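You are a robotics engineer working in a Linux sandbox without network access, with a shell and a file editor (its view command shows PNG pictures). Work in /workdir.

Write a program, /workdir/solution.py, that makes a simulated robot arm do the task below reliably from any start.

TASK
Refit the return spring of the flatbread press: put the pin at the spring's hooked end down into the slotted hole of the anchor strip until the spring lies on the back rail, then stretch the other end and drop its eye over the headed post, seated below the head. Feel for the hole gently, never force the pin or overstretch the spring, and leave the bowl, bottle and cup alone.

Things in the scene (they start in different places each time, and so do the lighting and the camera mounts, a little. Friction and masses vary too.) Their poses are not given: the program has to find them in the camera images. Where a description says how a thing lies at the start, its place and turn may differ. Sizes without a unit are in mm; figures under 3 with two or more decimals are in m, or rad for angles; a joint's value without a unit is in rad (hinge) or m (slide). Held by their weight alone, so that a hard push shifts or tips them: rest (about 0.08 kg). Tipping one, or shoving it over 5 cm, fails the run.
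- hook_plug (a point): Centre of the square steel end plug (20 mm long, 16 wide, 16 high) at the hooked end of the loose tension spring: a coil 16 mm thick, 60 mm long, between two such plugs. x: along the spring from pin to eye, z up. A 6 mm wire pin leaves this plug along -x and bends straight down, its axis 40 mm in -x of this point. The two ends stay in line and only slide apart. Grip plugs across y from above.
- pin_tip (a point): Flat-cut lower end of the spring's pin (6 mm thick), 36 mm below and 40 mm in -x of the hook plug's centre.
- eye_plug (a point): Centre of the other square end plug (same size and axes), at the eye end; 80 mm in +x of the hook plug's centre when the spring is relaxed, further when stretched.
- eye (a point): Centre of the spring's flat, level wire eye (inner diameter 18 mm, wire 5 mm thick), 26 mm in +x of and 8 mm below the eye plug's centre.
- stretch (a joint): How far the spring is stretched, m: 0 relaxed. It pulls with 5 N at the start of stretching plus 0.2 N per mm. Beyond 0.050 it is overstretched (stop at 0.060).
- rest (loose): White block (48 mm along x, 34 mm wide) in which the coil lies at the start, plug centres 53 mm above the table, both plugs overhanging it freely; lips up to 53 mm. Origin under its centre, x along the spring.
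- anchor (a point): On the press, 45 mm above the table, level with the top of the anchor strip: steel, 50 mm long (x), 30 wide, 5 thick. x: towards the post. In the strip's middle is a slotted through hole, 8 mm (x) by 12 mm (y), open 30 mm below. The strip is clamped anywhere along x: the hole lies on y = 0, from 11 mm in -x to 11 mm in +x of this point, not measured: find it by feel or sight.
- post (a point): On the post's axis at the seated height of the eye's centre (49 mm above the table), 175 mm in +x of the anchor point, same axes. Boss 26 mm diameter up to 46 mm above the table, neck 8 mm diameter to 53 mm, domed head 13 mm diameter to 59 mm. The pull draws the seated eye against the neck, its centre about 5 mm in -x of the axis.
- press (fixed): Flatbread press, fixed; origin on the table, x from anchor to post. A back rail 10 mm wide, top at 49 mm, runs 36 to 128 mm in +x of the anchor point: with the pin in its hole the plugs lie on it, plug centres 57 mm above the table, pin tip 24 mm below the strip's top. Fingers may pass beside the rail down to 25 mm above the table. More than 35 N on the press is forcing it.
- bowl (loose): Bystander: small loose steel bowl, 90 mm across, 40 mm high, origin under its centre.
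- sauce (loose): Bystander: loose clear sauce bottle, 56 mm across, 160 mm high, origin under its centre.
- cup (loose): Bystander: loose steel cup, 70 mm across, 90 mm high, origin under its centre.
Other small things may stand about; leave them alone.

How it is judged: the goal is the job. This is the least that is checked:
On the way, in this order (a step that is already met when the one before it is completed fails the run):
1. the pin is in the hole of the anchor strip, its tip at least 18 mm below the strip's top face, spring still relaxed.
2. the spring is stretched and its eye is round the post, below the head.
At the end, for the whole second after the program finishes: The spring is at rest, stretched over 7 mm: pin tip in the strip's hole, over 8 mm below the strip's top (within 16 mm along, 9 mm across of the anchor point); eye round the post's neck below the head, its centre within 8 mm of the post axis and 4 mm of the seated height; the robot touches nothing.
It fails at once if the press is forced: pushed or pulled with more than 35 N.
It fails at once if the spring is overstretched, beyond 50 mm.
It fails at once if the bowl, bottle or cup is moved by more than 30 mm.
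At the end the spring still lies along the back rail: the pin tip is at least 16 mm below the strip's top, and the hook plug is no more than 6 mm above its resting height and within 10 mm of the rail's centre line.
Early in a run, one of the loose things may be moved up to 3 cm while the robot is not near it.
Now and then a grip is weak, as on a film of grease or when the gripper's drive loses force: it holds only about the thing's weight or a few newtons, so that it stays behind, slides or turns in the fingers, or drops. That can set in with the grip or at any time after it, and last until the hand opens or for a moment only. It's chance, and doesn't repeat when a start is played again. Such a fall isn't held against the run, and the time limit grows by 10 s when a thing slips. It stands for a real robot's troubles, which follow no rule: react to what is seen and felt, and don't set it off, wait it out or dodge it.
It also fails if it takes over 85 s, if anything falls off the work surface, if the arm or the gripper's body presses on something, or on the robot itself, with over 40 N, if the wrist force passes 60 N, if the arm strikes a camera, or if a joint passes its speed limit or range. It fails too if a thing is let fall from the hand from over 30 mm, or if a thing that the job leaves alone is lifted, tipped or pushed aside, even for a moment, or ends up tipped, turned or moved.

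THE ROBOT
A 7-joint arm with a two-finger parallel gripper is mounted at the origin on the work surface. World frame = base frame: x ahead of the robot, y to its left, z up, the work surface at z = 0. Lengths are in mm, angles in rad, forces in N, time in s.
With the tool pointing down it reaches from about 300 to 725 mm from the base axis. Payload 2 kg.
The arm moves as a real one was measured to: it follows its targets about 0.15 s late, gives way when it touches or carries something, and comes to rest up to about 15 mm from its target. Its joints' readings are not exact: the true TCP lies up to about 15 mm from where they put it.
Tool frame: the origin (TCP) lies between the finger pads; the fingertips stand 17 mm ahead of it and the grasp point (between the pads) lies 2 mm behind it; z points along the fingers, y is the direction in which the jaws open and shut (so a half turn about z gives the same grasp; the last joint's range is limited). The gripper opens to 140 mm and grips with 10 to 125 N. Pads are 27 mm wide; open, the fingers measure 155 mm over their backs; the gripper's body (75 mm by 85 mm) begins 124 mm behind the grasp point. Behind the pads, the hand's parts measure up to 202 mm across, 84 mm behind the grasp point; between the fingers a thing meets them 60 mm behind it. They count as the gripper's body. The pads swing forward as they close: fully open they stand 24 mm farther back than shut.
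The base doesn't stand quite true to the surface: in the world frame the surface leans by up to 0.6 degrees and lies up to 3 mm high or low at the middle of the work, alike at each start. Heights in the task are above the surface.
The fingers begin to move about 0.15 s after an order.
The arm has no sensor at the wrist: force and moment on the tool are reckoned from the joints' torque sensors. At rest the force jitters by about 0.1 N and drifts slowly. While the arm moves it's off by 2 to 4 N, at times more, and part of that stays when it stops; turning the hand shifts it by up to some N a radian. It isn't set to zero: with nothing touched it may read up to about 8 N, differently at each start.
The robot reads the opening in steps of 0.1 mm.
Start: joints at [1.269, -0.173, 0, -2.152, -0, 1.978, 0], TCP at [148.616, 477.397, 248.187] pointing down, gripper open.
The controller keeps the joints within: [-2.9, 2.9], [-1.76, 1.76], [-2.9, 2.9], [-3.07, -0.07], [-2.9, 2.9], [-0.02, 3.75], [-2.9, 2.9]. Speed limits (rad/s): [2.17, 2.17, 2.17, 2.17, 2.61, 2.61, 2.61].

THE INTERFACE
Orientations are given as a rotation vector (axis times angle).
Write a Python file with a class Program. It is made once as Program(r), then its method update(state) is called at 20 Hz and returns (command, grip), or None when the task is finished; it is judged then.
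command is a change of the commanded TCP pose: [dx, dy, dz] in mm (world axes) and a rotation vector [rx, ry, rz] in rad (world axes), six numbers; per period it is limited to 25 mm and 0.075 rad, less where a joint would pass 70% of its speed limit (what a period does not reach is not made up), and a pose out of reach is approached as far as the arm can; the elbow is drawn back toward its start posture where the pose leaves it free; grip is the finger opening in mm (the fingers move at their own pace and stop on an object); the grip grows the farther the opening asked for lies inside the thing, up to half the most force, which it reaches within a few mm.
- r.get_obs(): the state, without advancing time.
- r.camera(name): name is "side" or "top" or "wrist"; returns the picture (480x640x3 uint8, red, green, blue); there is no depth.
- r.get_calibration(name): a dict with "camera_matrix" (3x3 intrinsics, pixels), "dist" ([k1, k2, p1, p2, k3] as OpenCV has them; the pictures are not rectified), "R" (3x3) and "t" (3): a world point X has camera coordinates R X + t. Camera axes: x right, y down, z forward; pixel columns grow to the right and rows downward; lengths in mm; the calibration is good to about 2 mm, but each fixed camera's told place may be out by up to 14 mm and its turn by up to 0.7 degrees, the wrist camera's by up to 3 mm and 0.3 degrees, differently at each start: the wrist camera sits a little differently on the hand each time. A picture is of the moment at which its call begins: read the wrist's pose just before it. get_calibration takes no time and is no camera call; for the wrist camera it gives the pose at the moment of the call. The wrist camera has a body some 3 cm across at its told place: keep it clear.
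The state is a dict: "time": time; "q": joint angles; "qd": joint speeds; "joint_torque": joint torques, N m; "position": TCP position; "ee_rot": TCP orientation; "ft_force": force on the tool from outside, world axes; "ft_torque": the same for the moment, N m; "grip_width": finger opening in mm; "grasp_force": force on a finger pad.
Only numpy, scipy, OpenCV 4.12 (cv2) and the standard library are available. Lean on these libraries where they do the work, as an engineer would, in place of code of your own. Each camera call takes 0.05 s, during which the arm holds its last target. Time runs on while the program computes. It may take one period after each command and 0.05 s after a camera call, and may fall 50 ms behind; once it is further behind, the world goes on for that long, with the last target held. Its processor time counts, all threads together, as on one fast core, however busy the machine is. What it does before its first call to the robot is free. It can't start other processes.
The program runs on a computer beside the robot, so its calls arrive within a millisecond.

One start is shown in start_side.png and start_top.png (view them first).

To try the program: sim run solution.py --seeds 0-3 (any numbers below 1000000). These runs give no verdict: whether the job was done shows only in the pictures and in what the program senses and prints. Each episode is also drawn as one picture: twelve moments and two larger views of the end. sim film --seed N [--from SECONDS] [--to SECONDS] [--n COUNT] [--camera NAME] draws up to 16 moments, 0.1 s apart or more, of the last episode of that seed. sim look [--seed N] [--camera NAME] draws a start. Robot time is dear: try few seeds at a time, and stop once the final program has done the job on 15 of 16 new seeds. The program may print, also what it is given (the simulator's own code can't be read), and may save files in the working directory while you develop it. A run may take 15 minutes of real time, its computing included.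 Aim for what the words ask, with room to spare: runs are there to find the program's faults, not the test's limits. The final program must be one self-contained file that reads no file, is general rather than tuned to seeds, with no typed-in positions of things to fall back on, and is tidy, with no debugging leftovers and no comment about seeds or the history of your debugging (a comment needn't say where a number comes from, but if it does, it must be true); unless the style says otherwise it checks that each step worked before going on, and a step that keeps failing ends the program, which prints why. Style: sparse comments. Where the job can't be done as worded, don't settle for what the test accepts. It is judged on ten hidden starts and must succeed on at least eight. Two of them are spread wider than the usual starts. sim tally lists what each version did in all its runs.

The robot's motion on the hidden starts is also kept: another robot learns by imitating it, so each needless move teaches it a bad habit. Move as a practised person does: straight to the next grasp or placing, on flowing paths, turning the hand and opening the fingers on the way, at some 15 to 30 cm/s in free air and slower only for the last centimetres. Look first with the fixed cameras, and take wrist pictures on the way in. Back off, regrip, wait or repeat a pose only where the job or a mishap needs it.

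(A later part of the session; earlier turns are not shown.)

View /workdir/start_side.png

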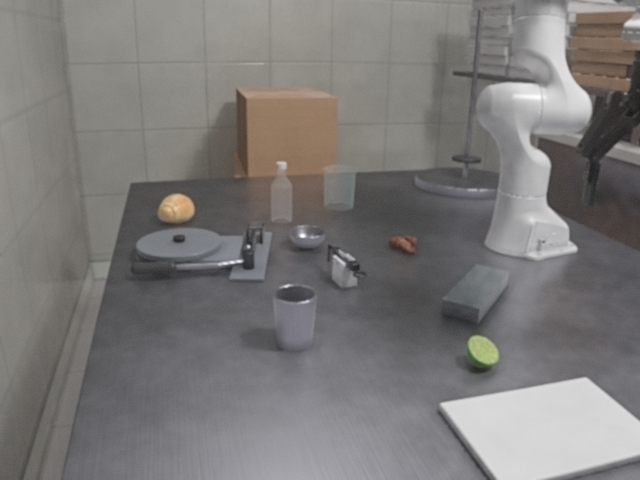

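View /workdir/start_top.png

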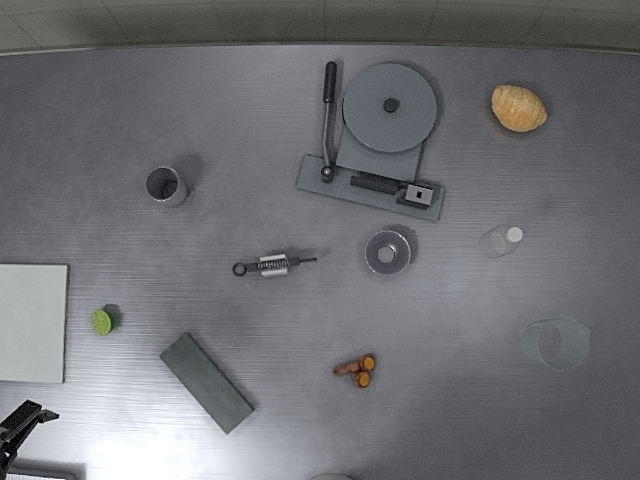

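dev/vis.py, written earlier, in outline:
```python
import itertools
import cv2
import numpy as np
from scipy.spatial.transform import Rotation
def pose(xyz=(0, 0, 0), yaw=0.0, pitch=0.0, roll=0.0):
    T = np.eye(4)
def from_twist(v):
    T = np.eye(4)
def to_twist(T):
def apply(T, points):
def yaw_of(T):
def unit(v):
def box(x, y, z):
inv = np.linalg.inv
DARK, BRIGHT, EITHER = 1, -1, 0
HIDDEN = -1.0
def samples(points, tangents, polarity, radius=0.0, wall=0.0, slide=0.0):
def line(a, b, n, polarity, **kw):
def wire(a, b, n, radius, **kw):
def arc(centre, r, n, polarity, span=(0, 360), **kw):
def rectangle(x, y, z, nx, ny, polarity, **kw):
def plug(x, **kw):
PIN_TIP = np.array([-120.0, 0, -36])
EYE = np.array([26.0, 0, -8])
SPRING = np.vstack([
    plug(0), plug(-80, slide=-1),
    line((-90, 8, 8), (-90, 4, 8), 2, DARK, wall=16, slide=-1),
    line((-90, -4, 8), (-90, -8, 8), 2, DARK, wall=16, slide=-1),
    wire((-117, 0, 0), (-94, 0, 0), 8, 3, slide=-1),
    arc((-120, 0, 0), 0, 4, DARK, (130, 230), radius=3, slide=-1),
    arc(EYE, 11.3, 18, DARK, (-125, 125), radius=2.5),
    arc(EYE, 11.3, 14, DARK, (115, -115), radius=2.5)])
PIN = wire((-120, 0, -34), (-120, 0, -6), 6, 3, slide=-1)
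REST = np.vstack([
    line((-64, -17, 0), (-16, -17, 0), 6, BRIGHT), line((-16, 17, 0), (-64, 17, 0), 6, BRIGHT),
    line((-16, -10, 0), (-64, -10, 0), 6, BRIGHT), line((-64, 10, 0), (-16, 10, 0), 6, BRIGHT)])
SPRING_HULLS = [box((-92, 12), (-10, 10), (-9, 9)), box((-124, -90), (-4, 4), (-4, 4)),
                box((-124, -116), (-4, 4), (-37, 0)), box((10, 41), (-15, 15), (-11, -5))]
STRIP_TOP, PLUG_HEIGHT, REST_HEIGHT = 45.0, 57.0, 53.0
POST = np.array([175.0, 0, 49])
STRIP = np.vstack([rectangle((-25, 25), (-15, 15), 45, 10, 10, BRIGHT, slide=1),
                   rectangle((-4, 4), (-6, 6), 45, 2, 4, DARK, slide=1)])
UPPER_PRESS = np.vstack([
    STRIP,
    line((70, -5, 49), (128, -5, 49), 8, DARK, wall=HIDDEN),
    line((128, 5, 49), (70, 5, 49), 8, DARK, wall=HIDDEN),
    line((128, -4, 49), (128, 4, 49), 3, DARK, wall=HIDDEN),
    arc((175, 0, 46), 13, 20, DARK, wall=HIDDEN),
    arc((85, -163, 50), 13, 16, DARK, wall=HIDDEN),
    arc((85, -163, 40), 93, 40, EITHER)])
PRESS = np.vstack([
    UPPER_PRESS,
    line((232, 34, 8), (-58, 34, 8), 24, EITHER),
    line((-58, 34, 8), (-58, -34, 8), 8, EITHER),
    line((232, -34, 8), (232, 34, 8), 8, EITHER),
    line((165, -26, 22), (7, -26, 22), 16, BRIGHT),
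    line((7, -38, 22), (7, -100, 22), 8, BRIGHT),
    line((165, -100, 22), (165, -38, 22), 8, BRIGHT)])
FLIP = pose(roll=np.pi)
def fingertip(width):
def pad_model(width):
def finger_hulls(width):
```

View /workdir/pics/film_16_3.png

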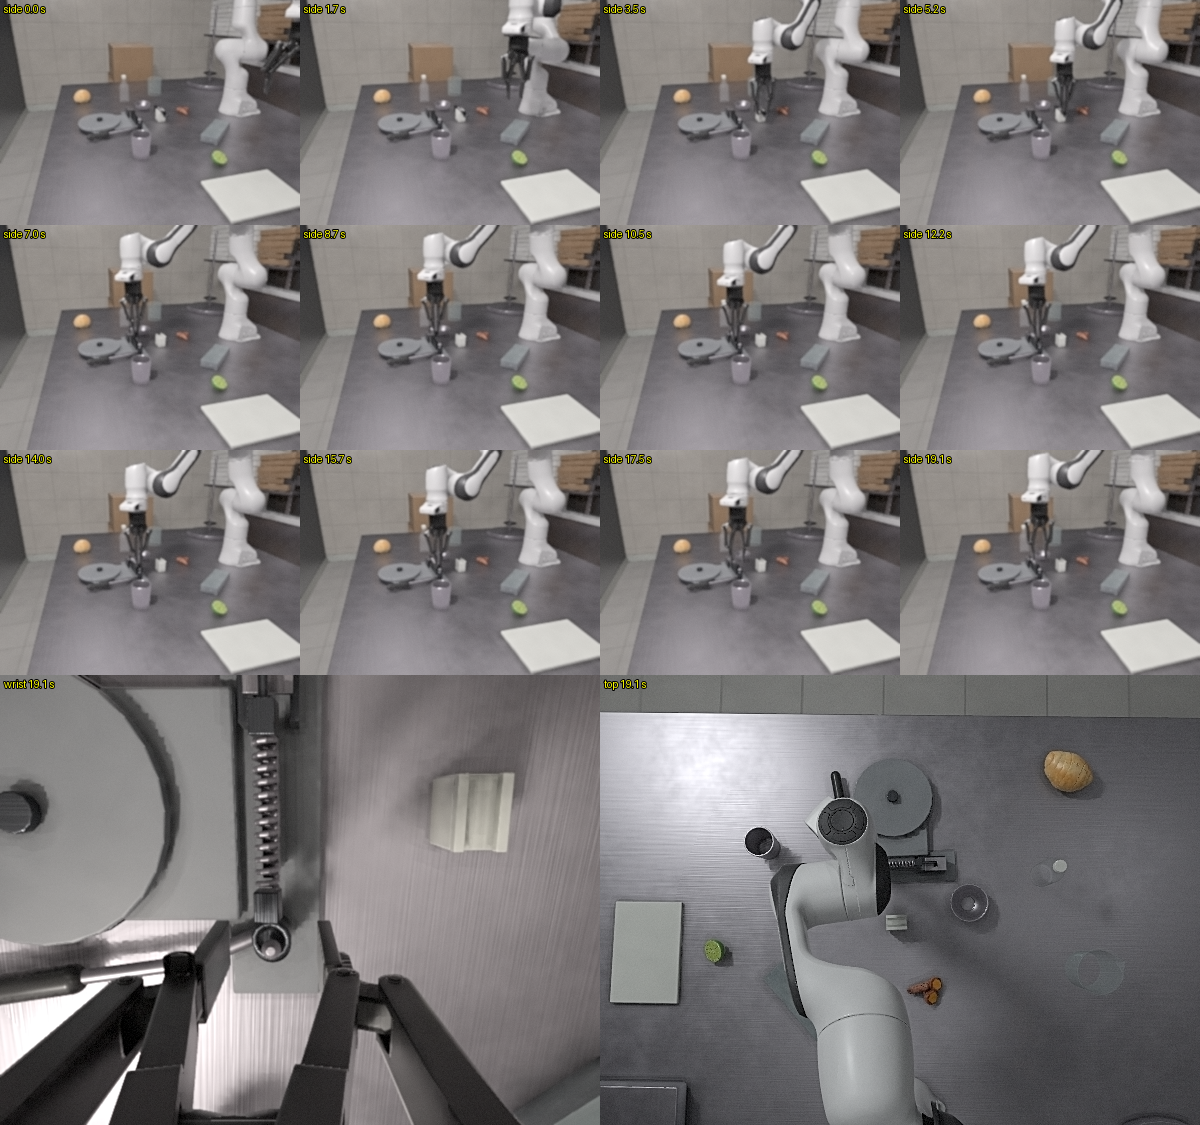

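```bash
cd /workdir; python3 dev/show.py 1863 i 0 0 7,12,16,27,49,62; cat > dev/id.py <<'E'
import sys,pickle;sys.path.insert(0,'dev')
from vis import *
from scipy.optimize import least_squares
np.set_printoptions(suppress=True,precision=3,linewidth=200)
DH=[(0,.333,0),(0,0,-np.pi/2),(0,.316,np.pi/2),(.0825,0,np.pi/2),(-.0825,.384,-np.pi/2),(0,0,np.pi/2),(.088,0,np.pi/2)]
def fk(q):
    T=np.eye(4);Z=[];O=[]
    for (a,d,al),t in zip(DH,q):
        T=T@pose((a*1e3,0,0),roll=al)@pose((0,0,d*1e3),t);Z.append(T[:3,2]);O.append(T[:3,3])
    return T,np.array(Z),np.array(O)
L,N,P=pickle.load(open('data/r1863.pkl','rb'))
st=L[0]['st'];E=inv(fk(st['q'])[0])@from_twist(np.r_[st['position'],st['ee_rot']]);print(E)
st=L[150]['st'];print(inv(fk(st['q'])[0])@from_twist(np.r_[st['position'],st['ee_rot']]),st['q'])
l,p=pickle.load(open('data/ex0.pkl','rb'))
def seq1():
    C=from_twist(np.r_[L[0]['st']['position'],L[0]['st']['ee_rot']]);o=[]
    for x in L:
        if x['t']>9.5:break
        c=x['out'][0];C=C.copy();C[:3,3]+=c[:3];C[:3,:3]=Rotation.from_rotvec(c[3:]).as_matrix()@C[:3,:3];o.append((x['t'],C,x['st']))
    return o
def seq2(): return [(l[i][0]['time'],from_twist(np.r_[l[i+1][1],l[i+1][2]]),l[i][0]) for i in range(len(l)-1)]
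def joint(seq):
    o=[]
    for t,C,st in seq:
        q=st['q'].copy()
        for _ in range(3):
            T,Z,O=fk(q);T=T@E;J=np.vstack([np.cross(Z,T[:3,3]-O).T,Z.T])
            e=np.r_[C[:3,3]-T[:3,3],Rotation.from_matrix(C[:3,:3]@T[:3,:3].T).as_rotvec()];q+=np.linalg.pinv(J)@e
        o.append(np.r_[t,st['time'],q,st['q'],st['qd']])
    return np.array(o)
S=[joint(seq1()),joint(seq2())]
for j in range(7):
    A=[];b=[]
    for s in S:
        t=s[:,1];i=np.searchsorted(s[:,0],t-0.026)-1;i=i.clip(0);e=s[i,2+j]-s[:,9+j];v=s[:,16+j];a=np.gradient(v,t)
        m=np.abs(v)>.01;A.append(np.c_[v,a,np.sign(v),v*0+1][m]);b.append(e[m])
    A=np.vstack(A);b=np.concatenate(b);x=np.linalg.lstsq(A,b,rcond=None)[0];print(j+1,x*[1,1,57.3,57.3],(A@x-b).std()*57.3,len(b))
for k in range(3):
    A=[];b=[]
    for s in (seq1(),seq2()):
        tc=np.array([x[0] for x in s]);t=np.array([x[2]['time'] for x in s]);c=np.array([x[1][k,3] for x in s]);p=np.array([x[2]['position'][k] for x in s])
        i=(np.searchsorted(tc,t-0.026)-1).clip(0);v=np.gradient(p,t);a=np.gradient(v,t);m=np.abs(v)>4
        A.append(np.c_[v,a,np.sign(v),v*0+1][m]);b.append((c[i]-p)[m])
    A=np.vstack(A);b=np.concatenate(b);x=np.linalg.lstsq(A,b,rcond=None)[0];print('xyz'[k],x,(A@x-b).std())
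E
python3 dev/id.py
```

View /tmp/z.png

```text
[[  1.      0.      0.      0.   ]
 [ -0.      1.     -0.     -0.   ]
 [  0.      0.      1.    333.866]
 [  0.      0.      0.      1.   ]]
[[  1.     -0.      0.      0.   ]
 [  0.      1.     -0.     -0.   ]
 [ -0.      0.      1.    333.866]
 [  0.      0.      0.      1.   ]] [ 0.224  0.206 -0.127 -2.121  0.014  2.334 -1.547]
1 [0.08  0.028 0.212 0.648] 0.525230048165578 347
2 [ 0.199  0.024  0.716 -0.198] 0.7316876115008932 239
3 [ 0.081 -0.011  0.735 -1.386] 0.4927334334327206 320
4 [0.211 0.016 0.853 0.43 ] 0.7136919003265727 253
5 [ 0.161  0.004  0.925 -0.012] 0.40135206995628286 182
6 [ 0.15   0.012  1.942 -0.389] 0.6475156143613353 198
7 [0.127 0.009 1.664 0.182] 0.3022825074620703 208
x [ 0.143  0.01  -0.046  4.344] 4.605465094728544
y [ 0.123  0.016  0.309 -1.   ] 2.663566833904637
z [0.136 0.018 0.925 0.596] 2.8203937239826353
```

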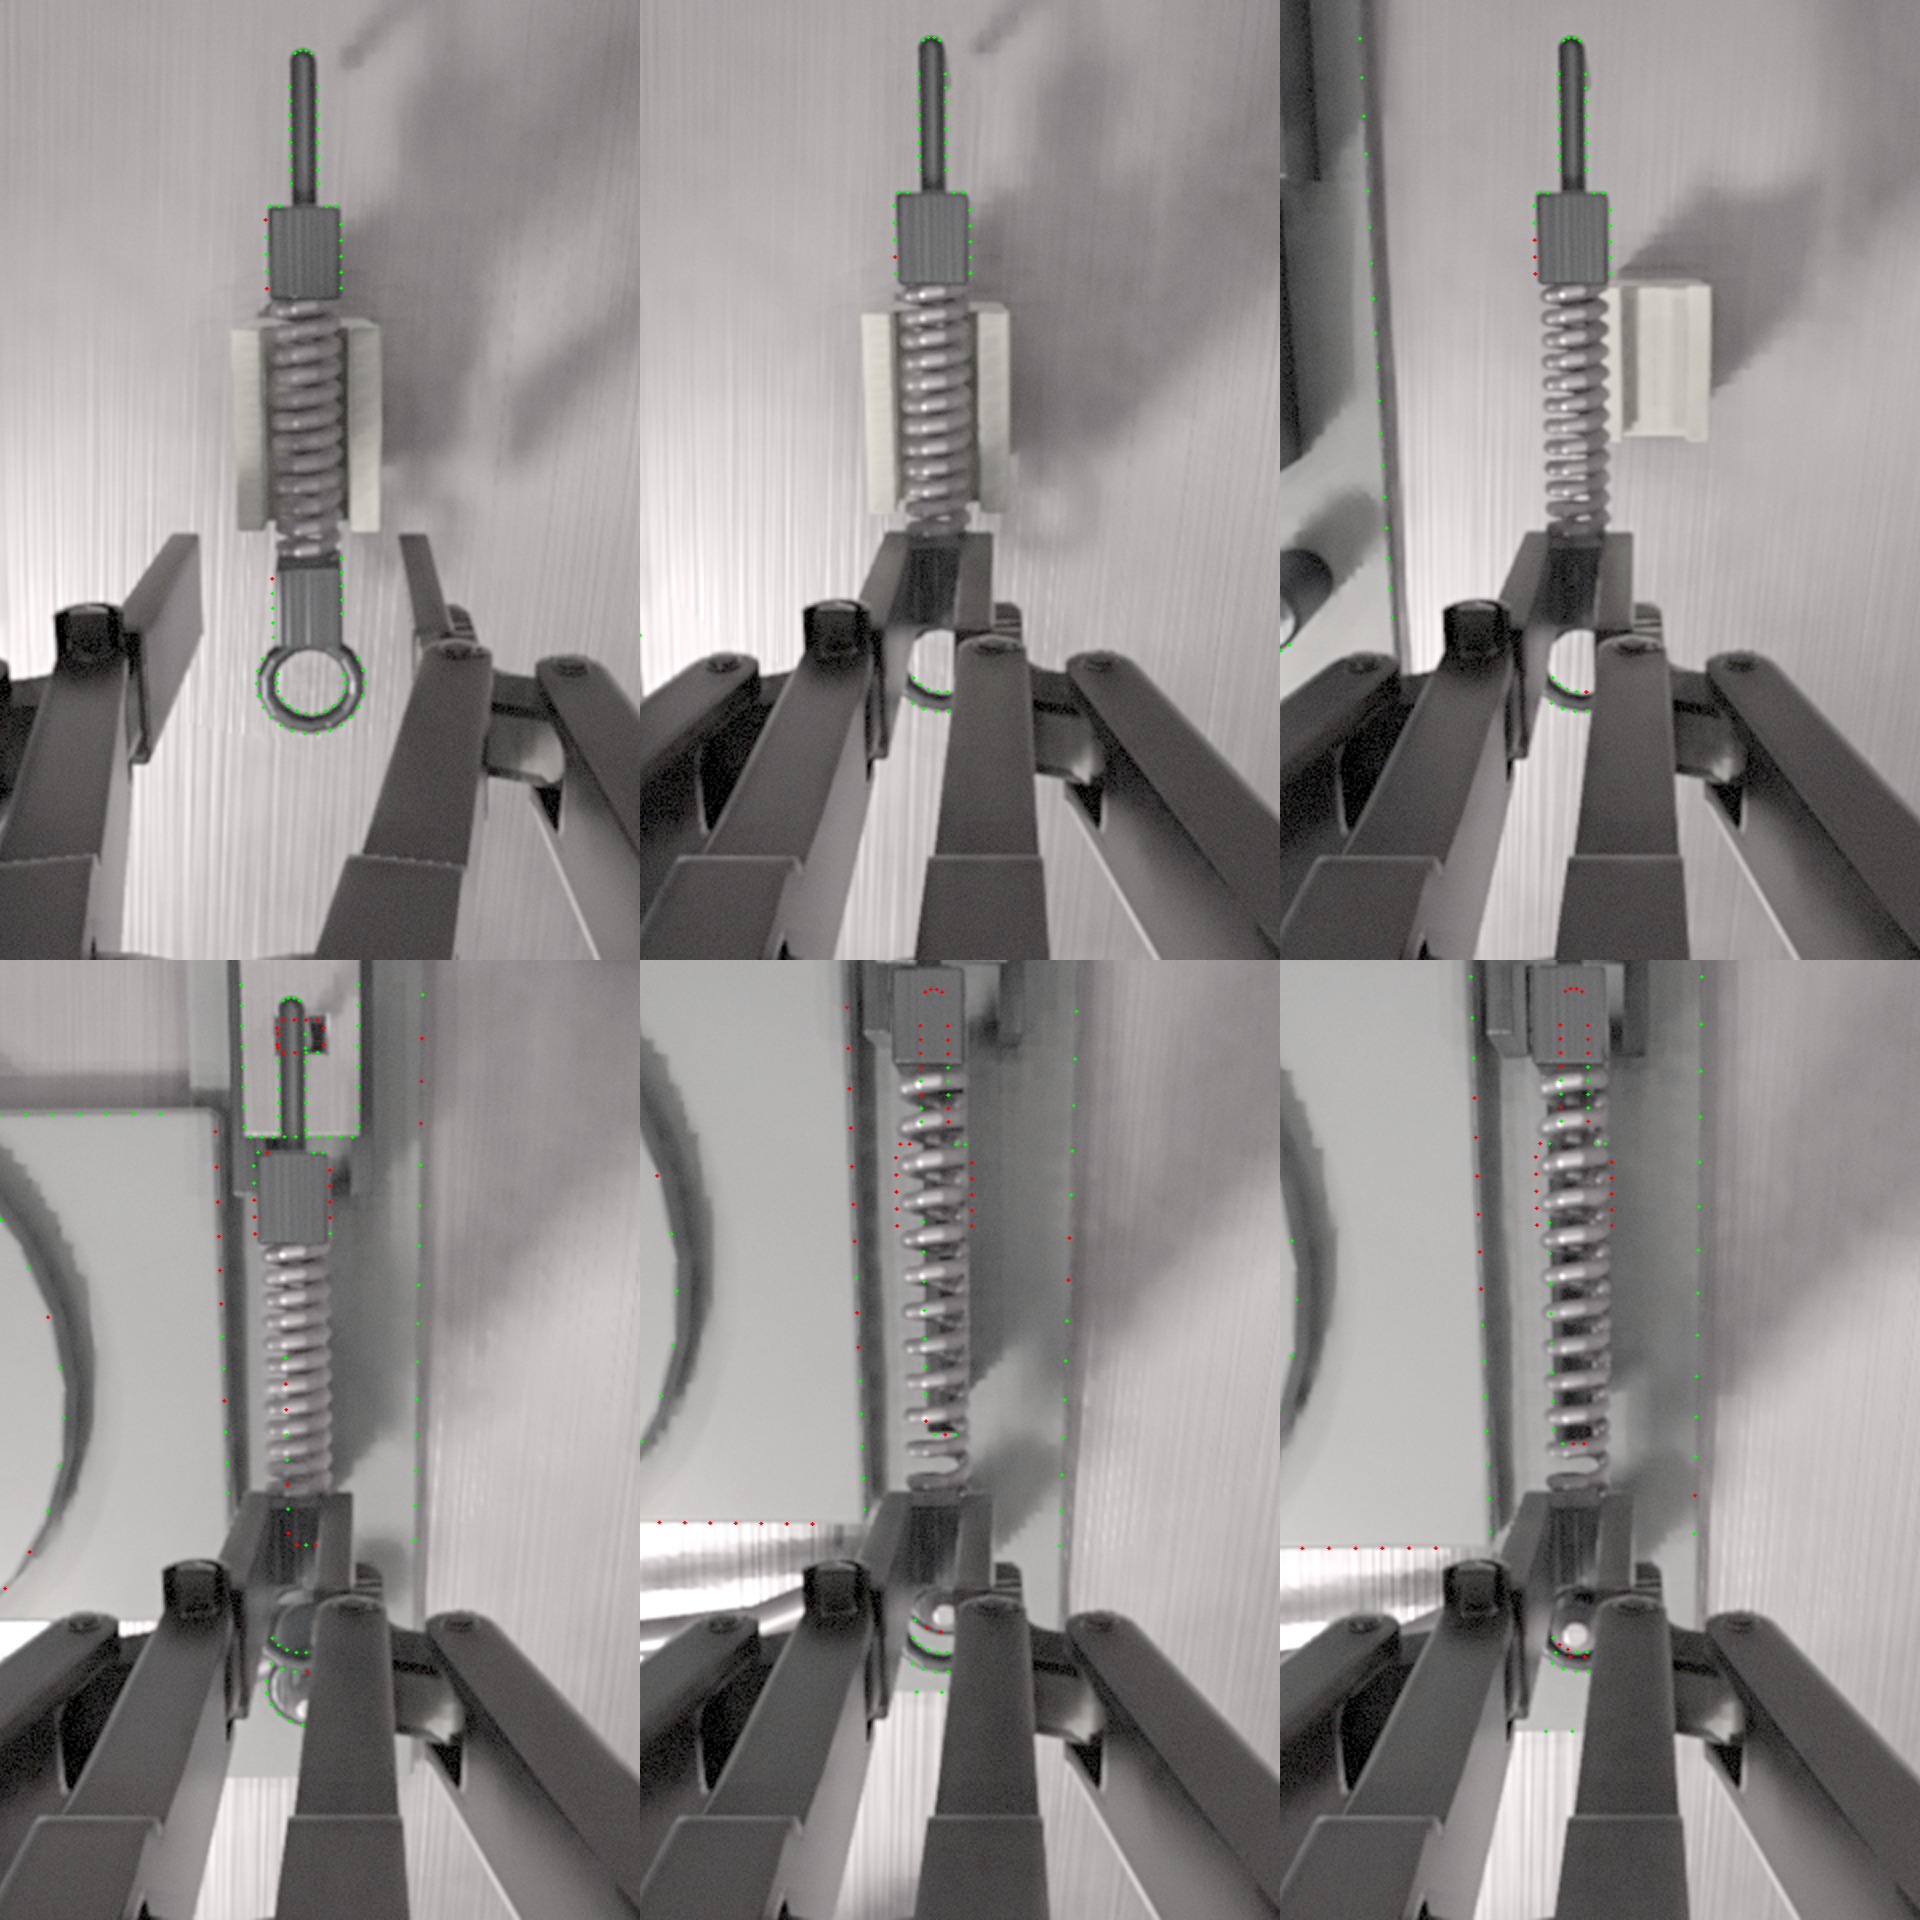

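```bash
cd /workdir; python3 - <<'E'
s=open('dev/id.py').read()
s=s[:s.index('def joint(seq)')].replace(';print(E)','').replace("st=L[150]","#")
s+='''
Kq=np.array([40,30,50,25,35,25,10.]);Kqd=np.array([4,6,5,5,3,2,1.]);Kx=np.array([750]*3+[15]*3);Kxd=np.array([37]*3+[2]*3)
def jac(q,d):
    T,Z,O=fk(q);p=T[:3,3]+T[:3,2]*d;return np.vstack([np.cross(Z,p-O).T/1e3,Z.T])
W=np.array([1e3]*3+[200]*3)
def prep(s):
    tc=np.array([x[0] for x in s]);t=np.array([x[2]['time'] for x in s]);q=np.array([x[2]['q'] for x in s]);v=np.array([x[2]['qd'] for x in s]);a=np.gradient(v,t,axis=0)
    cv=np.array([to_twist(inv(s[0][1])@x[1]) for x in s])
    return s,tc,t,q,v,a,cv,[jac(x,333.866) for x in q],[jac(x,107) for x in q]
PP=[prep(seq1()),prep(seq2())]
def run(mode,q0,delay):
    A=[];b=[]
    for s,tc,t,q,v,a,cv,Js,Jf in PP:
        z=np.zeros(7)
        for i in range(1,len(t)):
            d=q[i]-q[i-1];z+=(np.sign(d)-z)*(1-np.exp(-np.abs(d)/q0))
            C=s[0][1]@from_twist([np.interp(t[i]-delay,tc,c) for c in cv.T]);H=from_twist(np.r_[s[i][2]['position'],s[i][2]['ee_rot']])
            e=np.r_[(C[:3,3]-H[:3,3])/1e3,Rotation.from_matrix(C[:3,:3]@H[:3,:3].T).as_rotvec()]
            J,F=Js[i],Jf[i];K=np.diag(Kq)+(F.T*Kx)@F*mode;G=J@inv(K)
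            cols=np.c_[G*z,G*v[i],G*a[i],G@(F.T*Kxd)@F@v[i],G@F[:3].T@F[:3]@a[i]]
            A.append(cols*W[:,None]);b.append(e*W)
    A=np.vstack(A);b=np.concatenate(b);x=np.linalg.solve(A.T@A+np.eye(A.shape[1])*1,A.T@b);r=(A@x-b).reshape(-1,6)
    print(mode,q0,delay,r.std(0),'f',x[:7],'b',x[7:14],'m',x[14:21],x[21:])
for mode in (0,1):
  for q0,dl in ((.0003,.05),(.001,.05),(.003,.05),(.001,.03),(.001,.07)): run(mode,q0,dl)
'''
open('dev/id2.py','w').write(s)
E
python3 dev/id2.py
```

```text
0 0.0003 0.05 [3.274 2.014 2.337 2.466 2.19  1.84 ] f [ 0.01  -0.056  0.066 -0.003  0.615  0.296  0.25 ] b [6.822 6.421 6.641 5.108 3.582 4.603 1.325] m [0.671 0.649 0.868 0.458 0.111 0.387 0.1  ] [-0.084 -0.418]
0 0.001 0.05 [3.297 1.967 2.31  2.35  2.252 1.704] f [-0.003 -0.078 -0.042 -0.021  0.545  0.257  0.233] b [6.594 6.462 7.251 5.116 3.872 4.767 1.356] m [0.666 0.657 0.881 0.465 0.16  0.401 0.113] [-0.08  -0.441]
0 0.003 0.05 [3.34  1.932 2.245 2.362 2.321 1.632] f [ 0.008 -0.084 -0.117 -0.035  0.48   0.237  0.211] b [6.268 6.481 7.936 5.144 4.188 4.855 1.4  ] m [0.662 0.656 0.856 0.466 0.22  0.421 0.128] [-0.079 -0.447]
0 0.001 0.03 [3.54  2.12  2.58  2.404 2.326 1.761] f [-0.003 -0.077 -0.041 -0.024  0.538  0.251  0.232] b [7.373 6.899 8.229 5.506 4.517 5.059 1.548] m [0.776 0.747 1.051 0.54  0.204 0.459 0.142] [-0.081 -0.503]
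0 0.001 0.07 [3.114 1.854 2.127 2.3   2.182 1.659] f [-0.003 -0.079 -0.042 -0.018  0.55   0.263  0.234] b [5.794 5.967 6.247 4.678 3.2   4.405 1.16 ] m [0.576 0.576 0.753 0.398 0.131 0.349 0.09 ] [-0.077 -0.381]
1 0.0003 0.05 [3.242 2.093 1.914 1.767 1.734 1.45 ] f [1.315 0.73  0.488 0.298 0.833 0.775 0.543] b [9.744 9.639 8.051 9.786 5.115 3.307 1.333] m [0.979 1.597 0.386 0.23  0.079 0.352 0.186] [2.05  7.827]
1 0.001 0.05 [3.332 2.046 1.979 1.704 1.83  1.258] f [ 0.883  0.578 -0.433  0.258  0.742  0.698  0.514] b [10.407 10.017 10.707  9.747  5.651  3.677  1.362] m [0.946 1.602 0.325 0.241 0.106 0.385 0.2  ] [2.075 7.936]
1 0.003 0.05 [3.434 1.997 1.995 1.695 1.964 1.259] f [ 0.444  0.423 -1.124  0.182  0.655  0.654  0.472] b [11.393 10.459 12.877  9.858  6.163  3.908  1.426] m [0.832 1.597 0.229 0.241 0.158 0.43  0.218] [2.089 8.118]
1 0.001 0.03 [3.563 2.265 2.269 1.793 1.959 1.359] f [ 0.918  0.629 -0.39   0.224  0.735  0.685  0.515] b [12.323 10.127 12.175 10.34   6.428  3.921  1.509] m [1.294 1.799 0.681 0.326 0.155 0.447 0.248] [2.382 9.162]
1 0.001 0.07 [3.151 1.883 1.774 1.621 1.707 1.17 ] f [ 0.867  0.545 -0.466  0.293  0.747  0.714  0.514] b [8.537 9.705 9.27  9.053 4.857 3.34  1.215] m [0.698 1.411 0.133 0.155 0.071 0.33  0.159] [1.754 7.004]
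```

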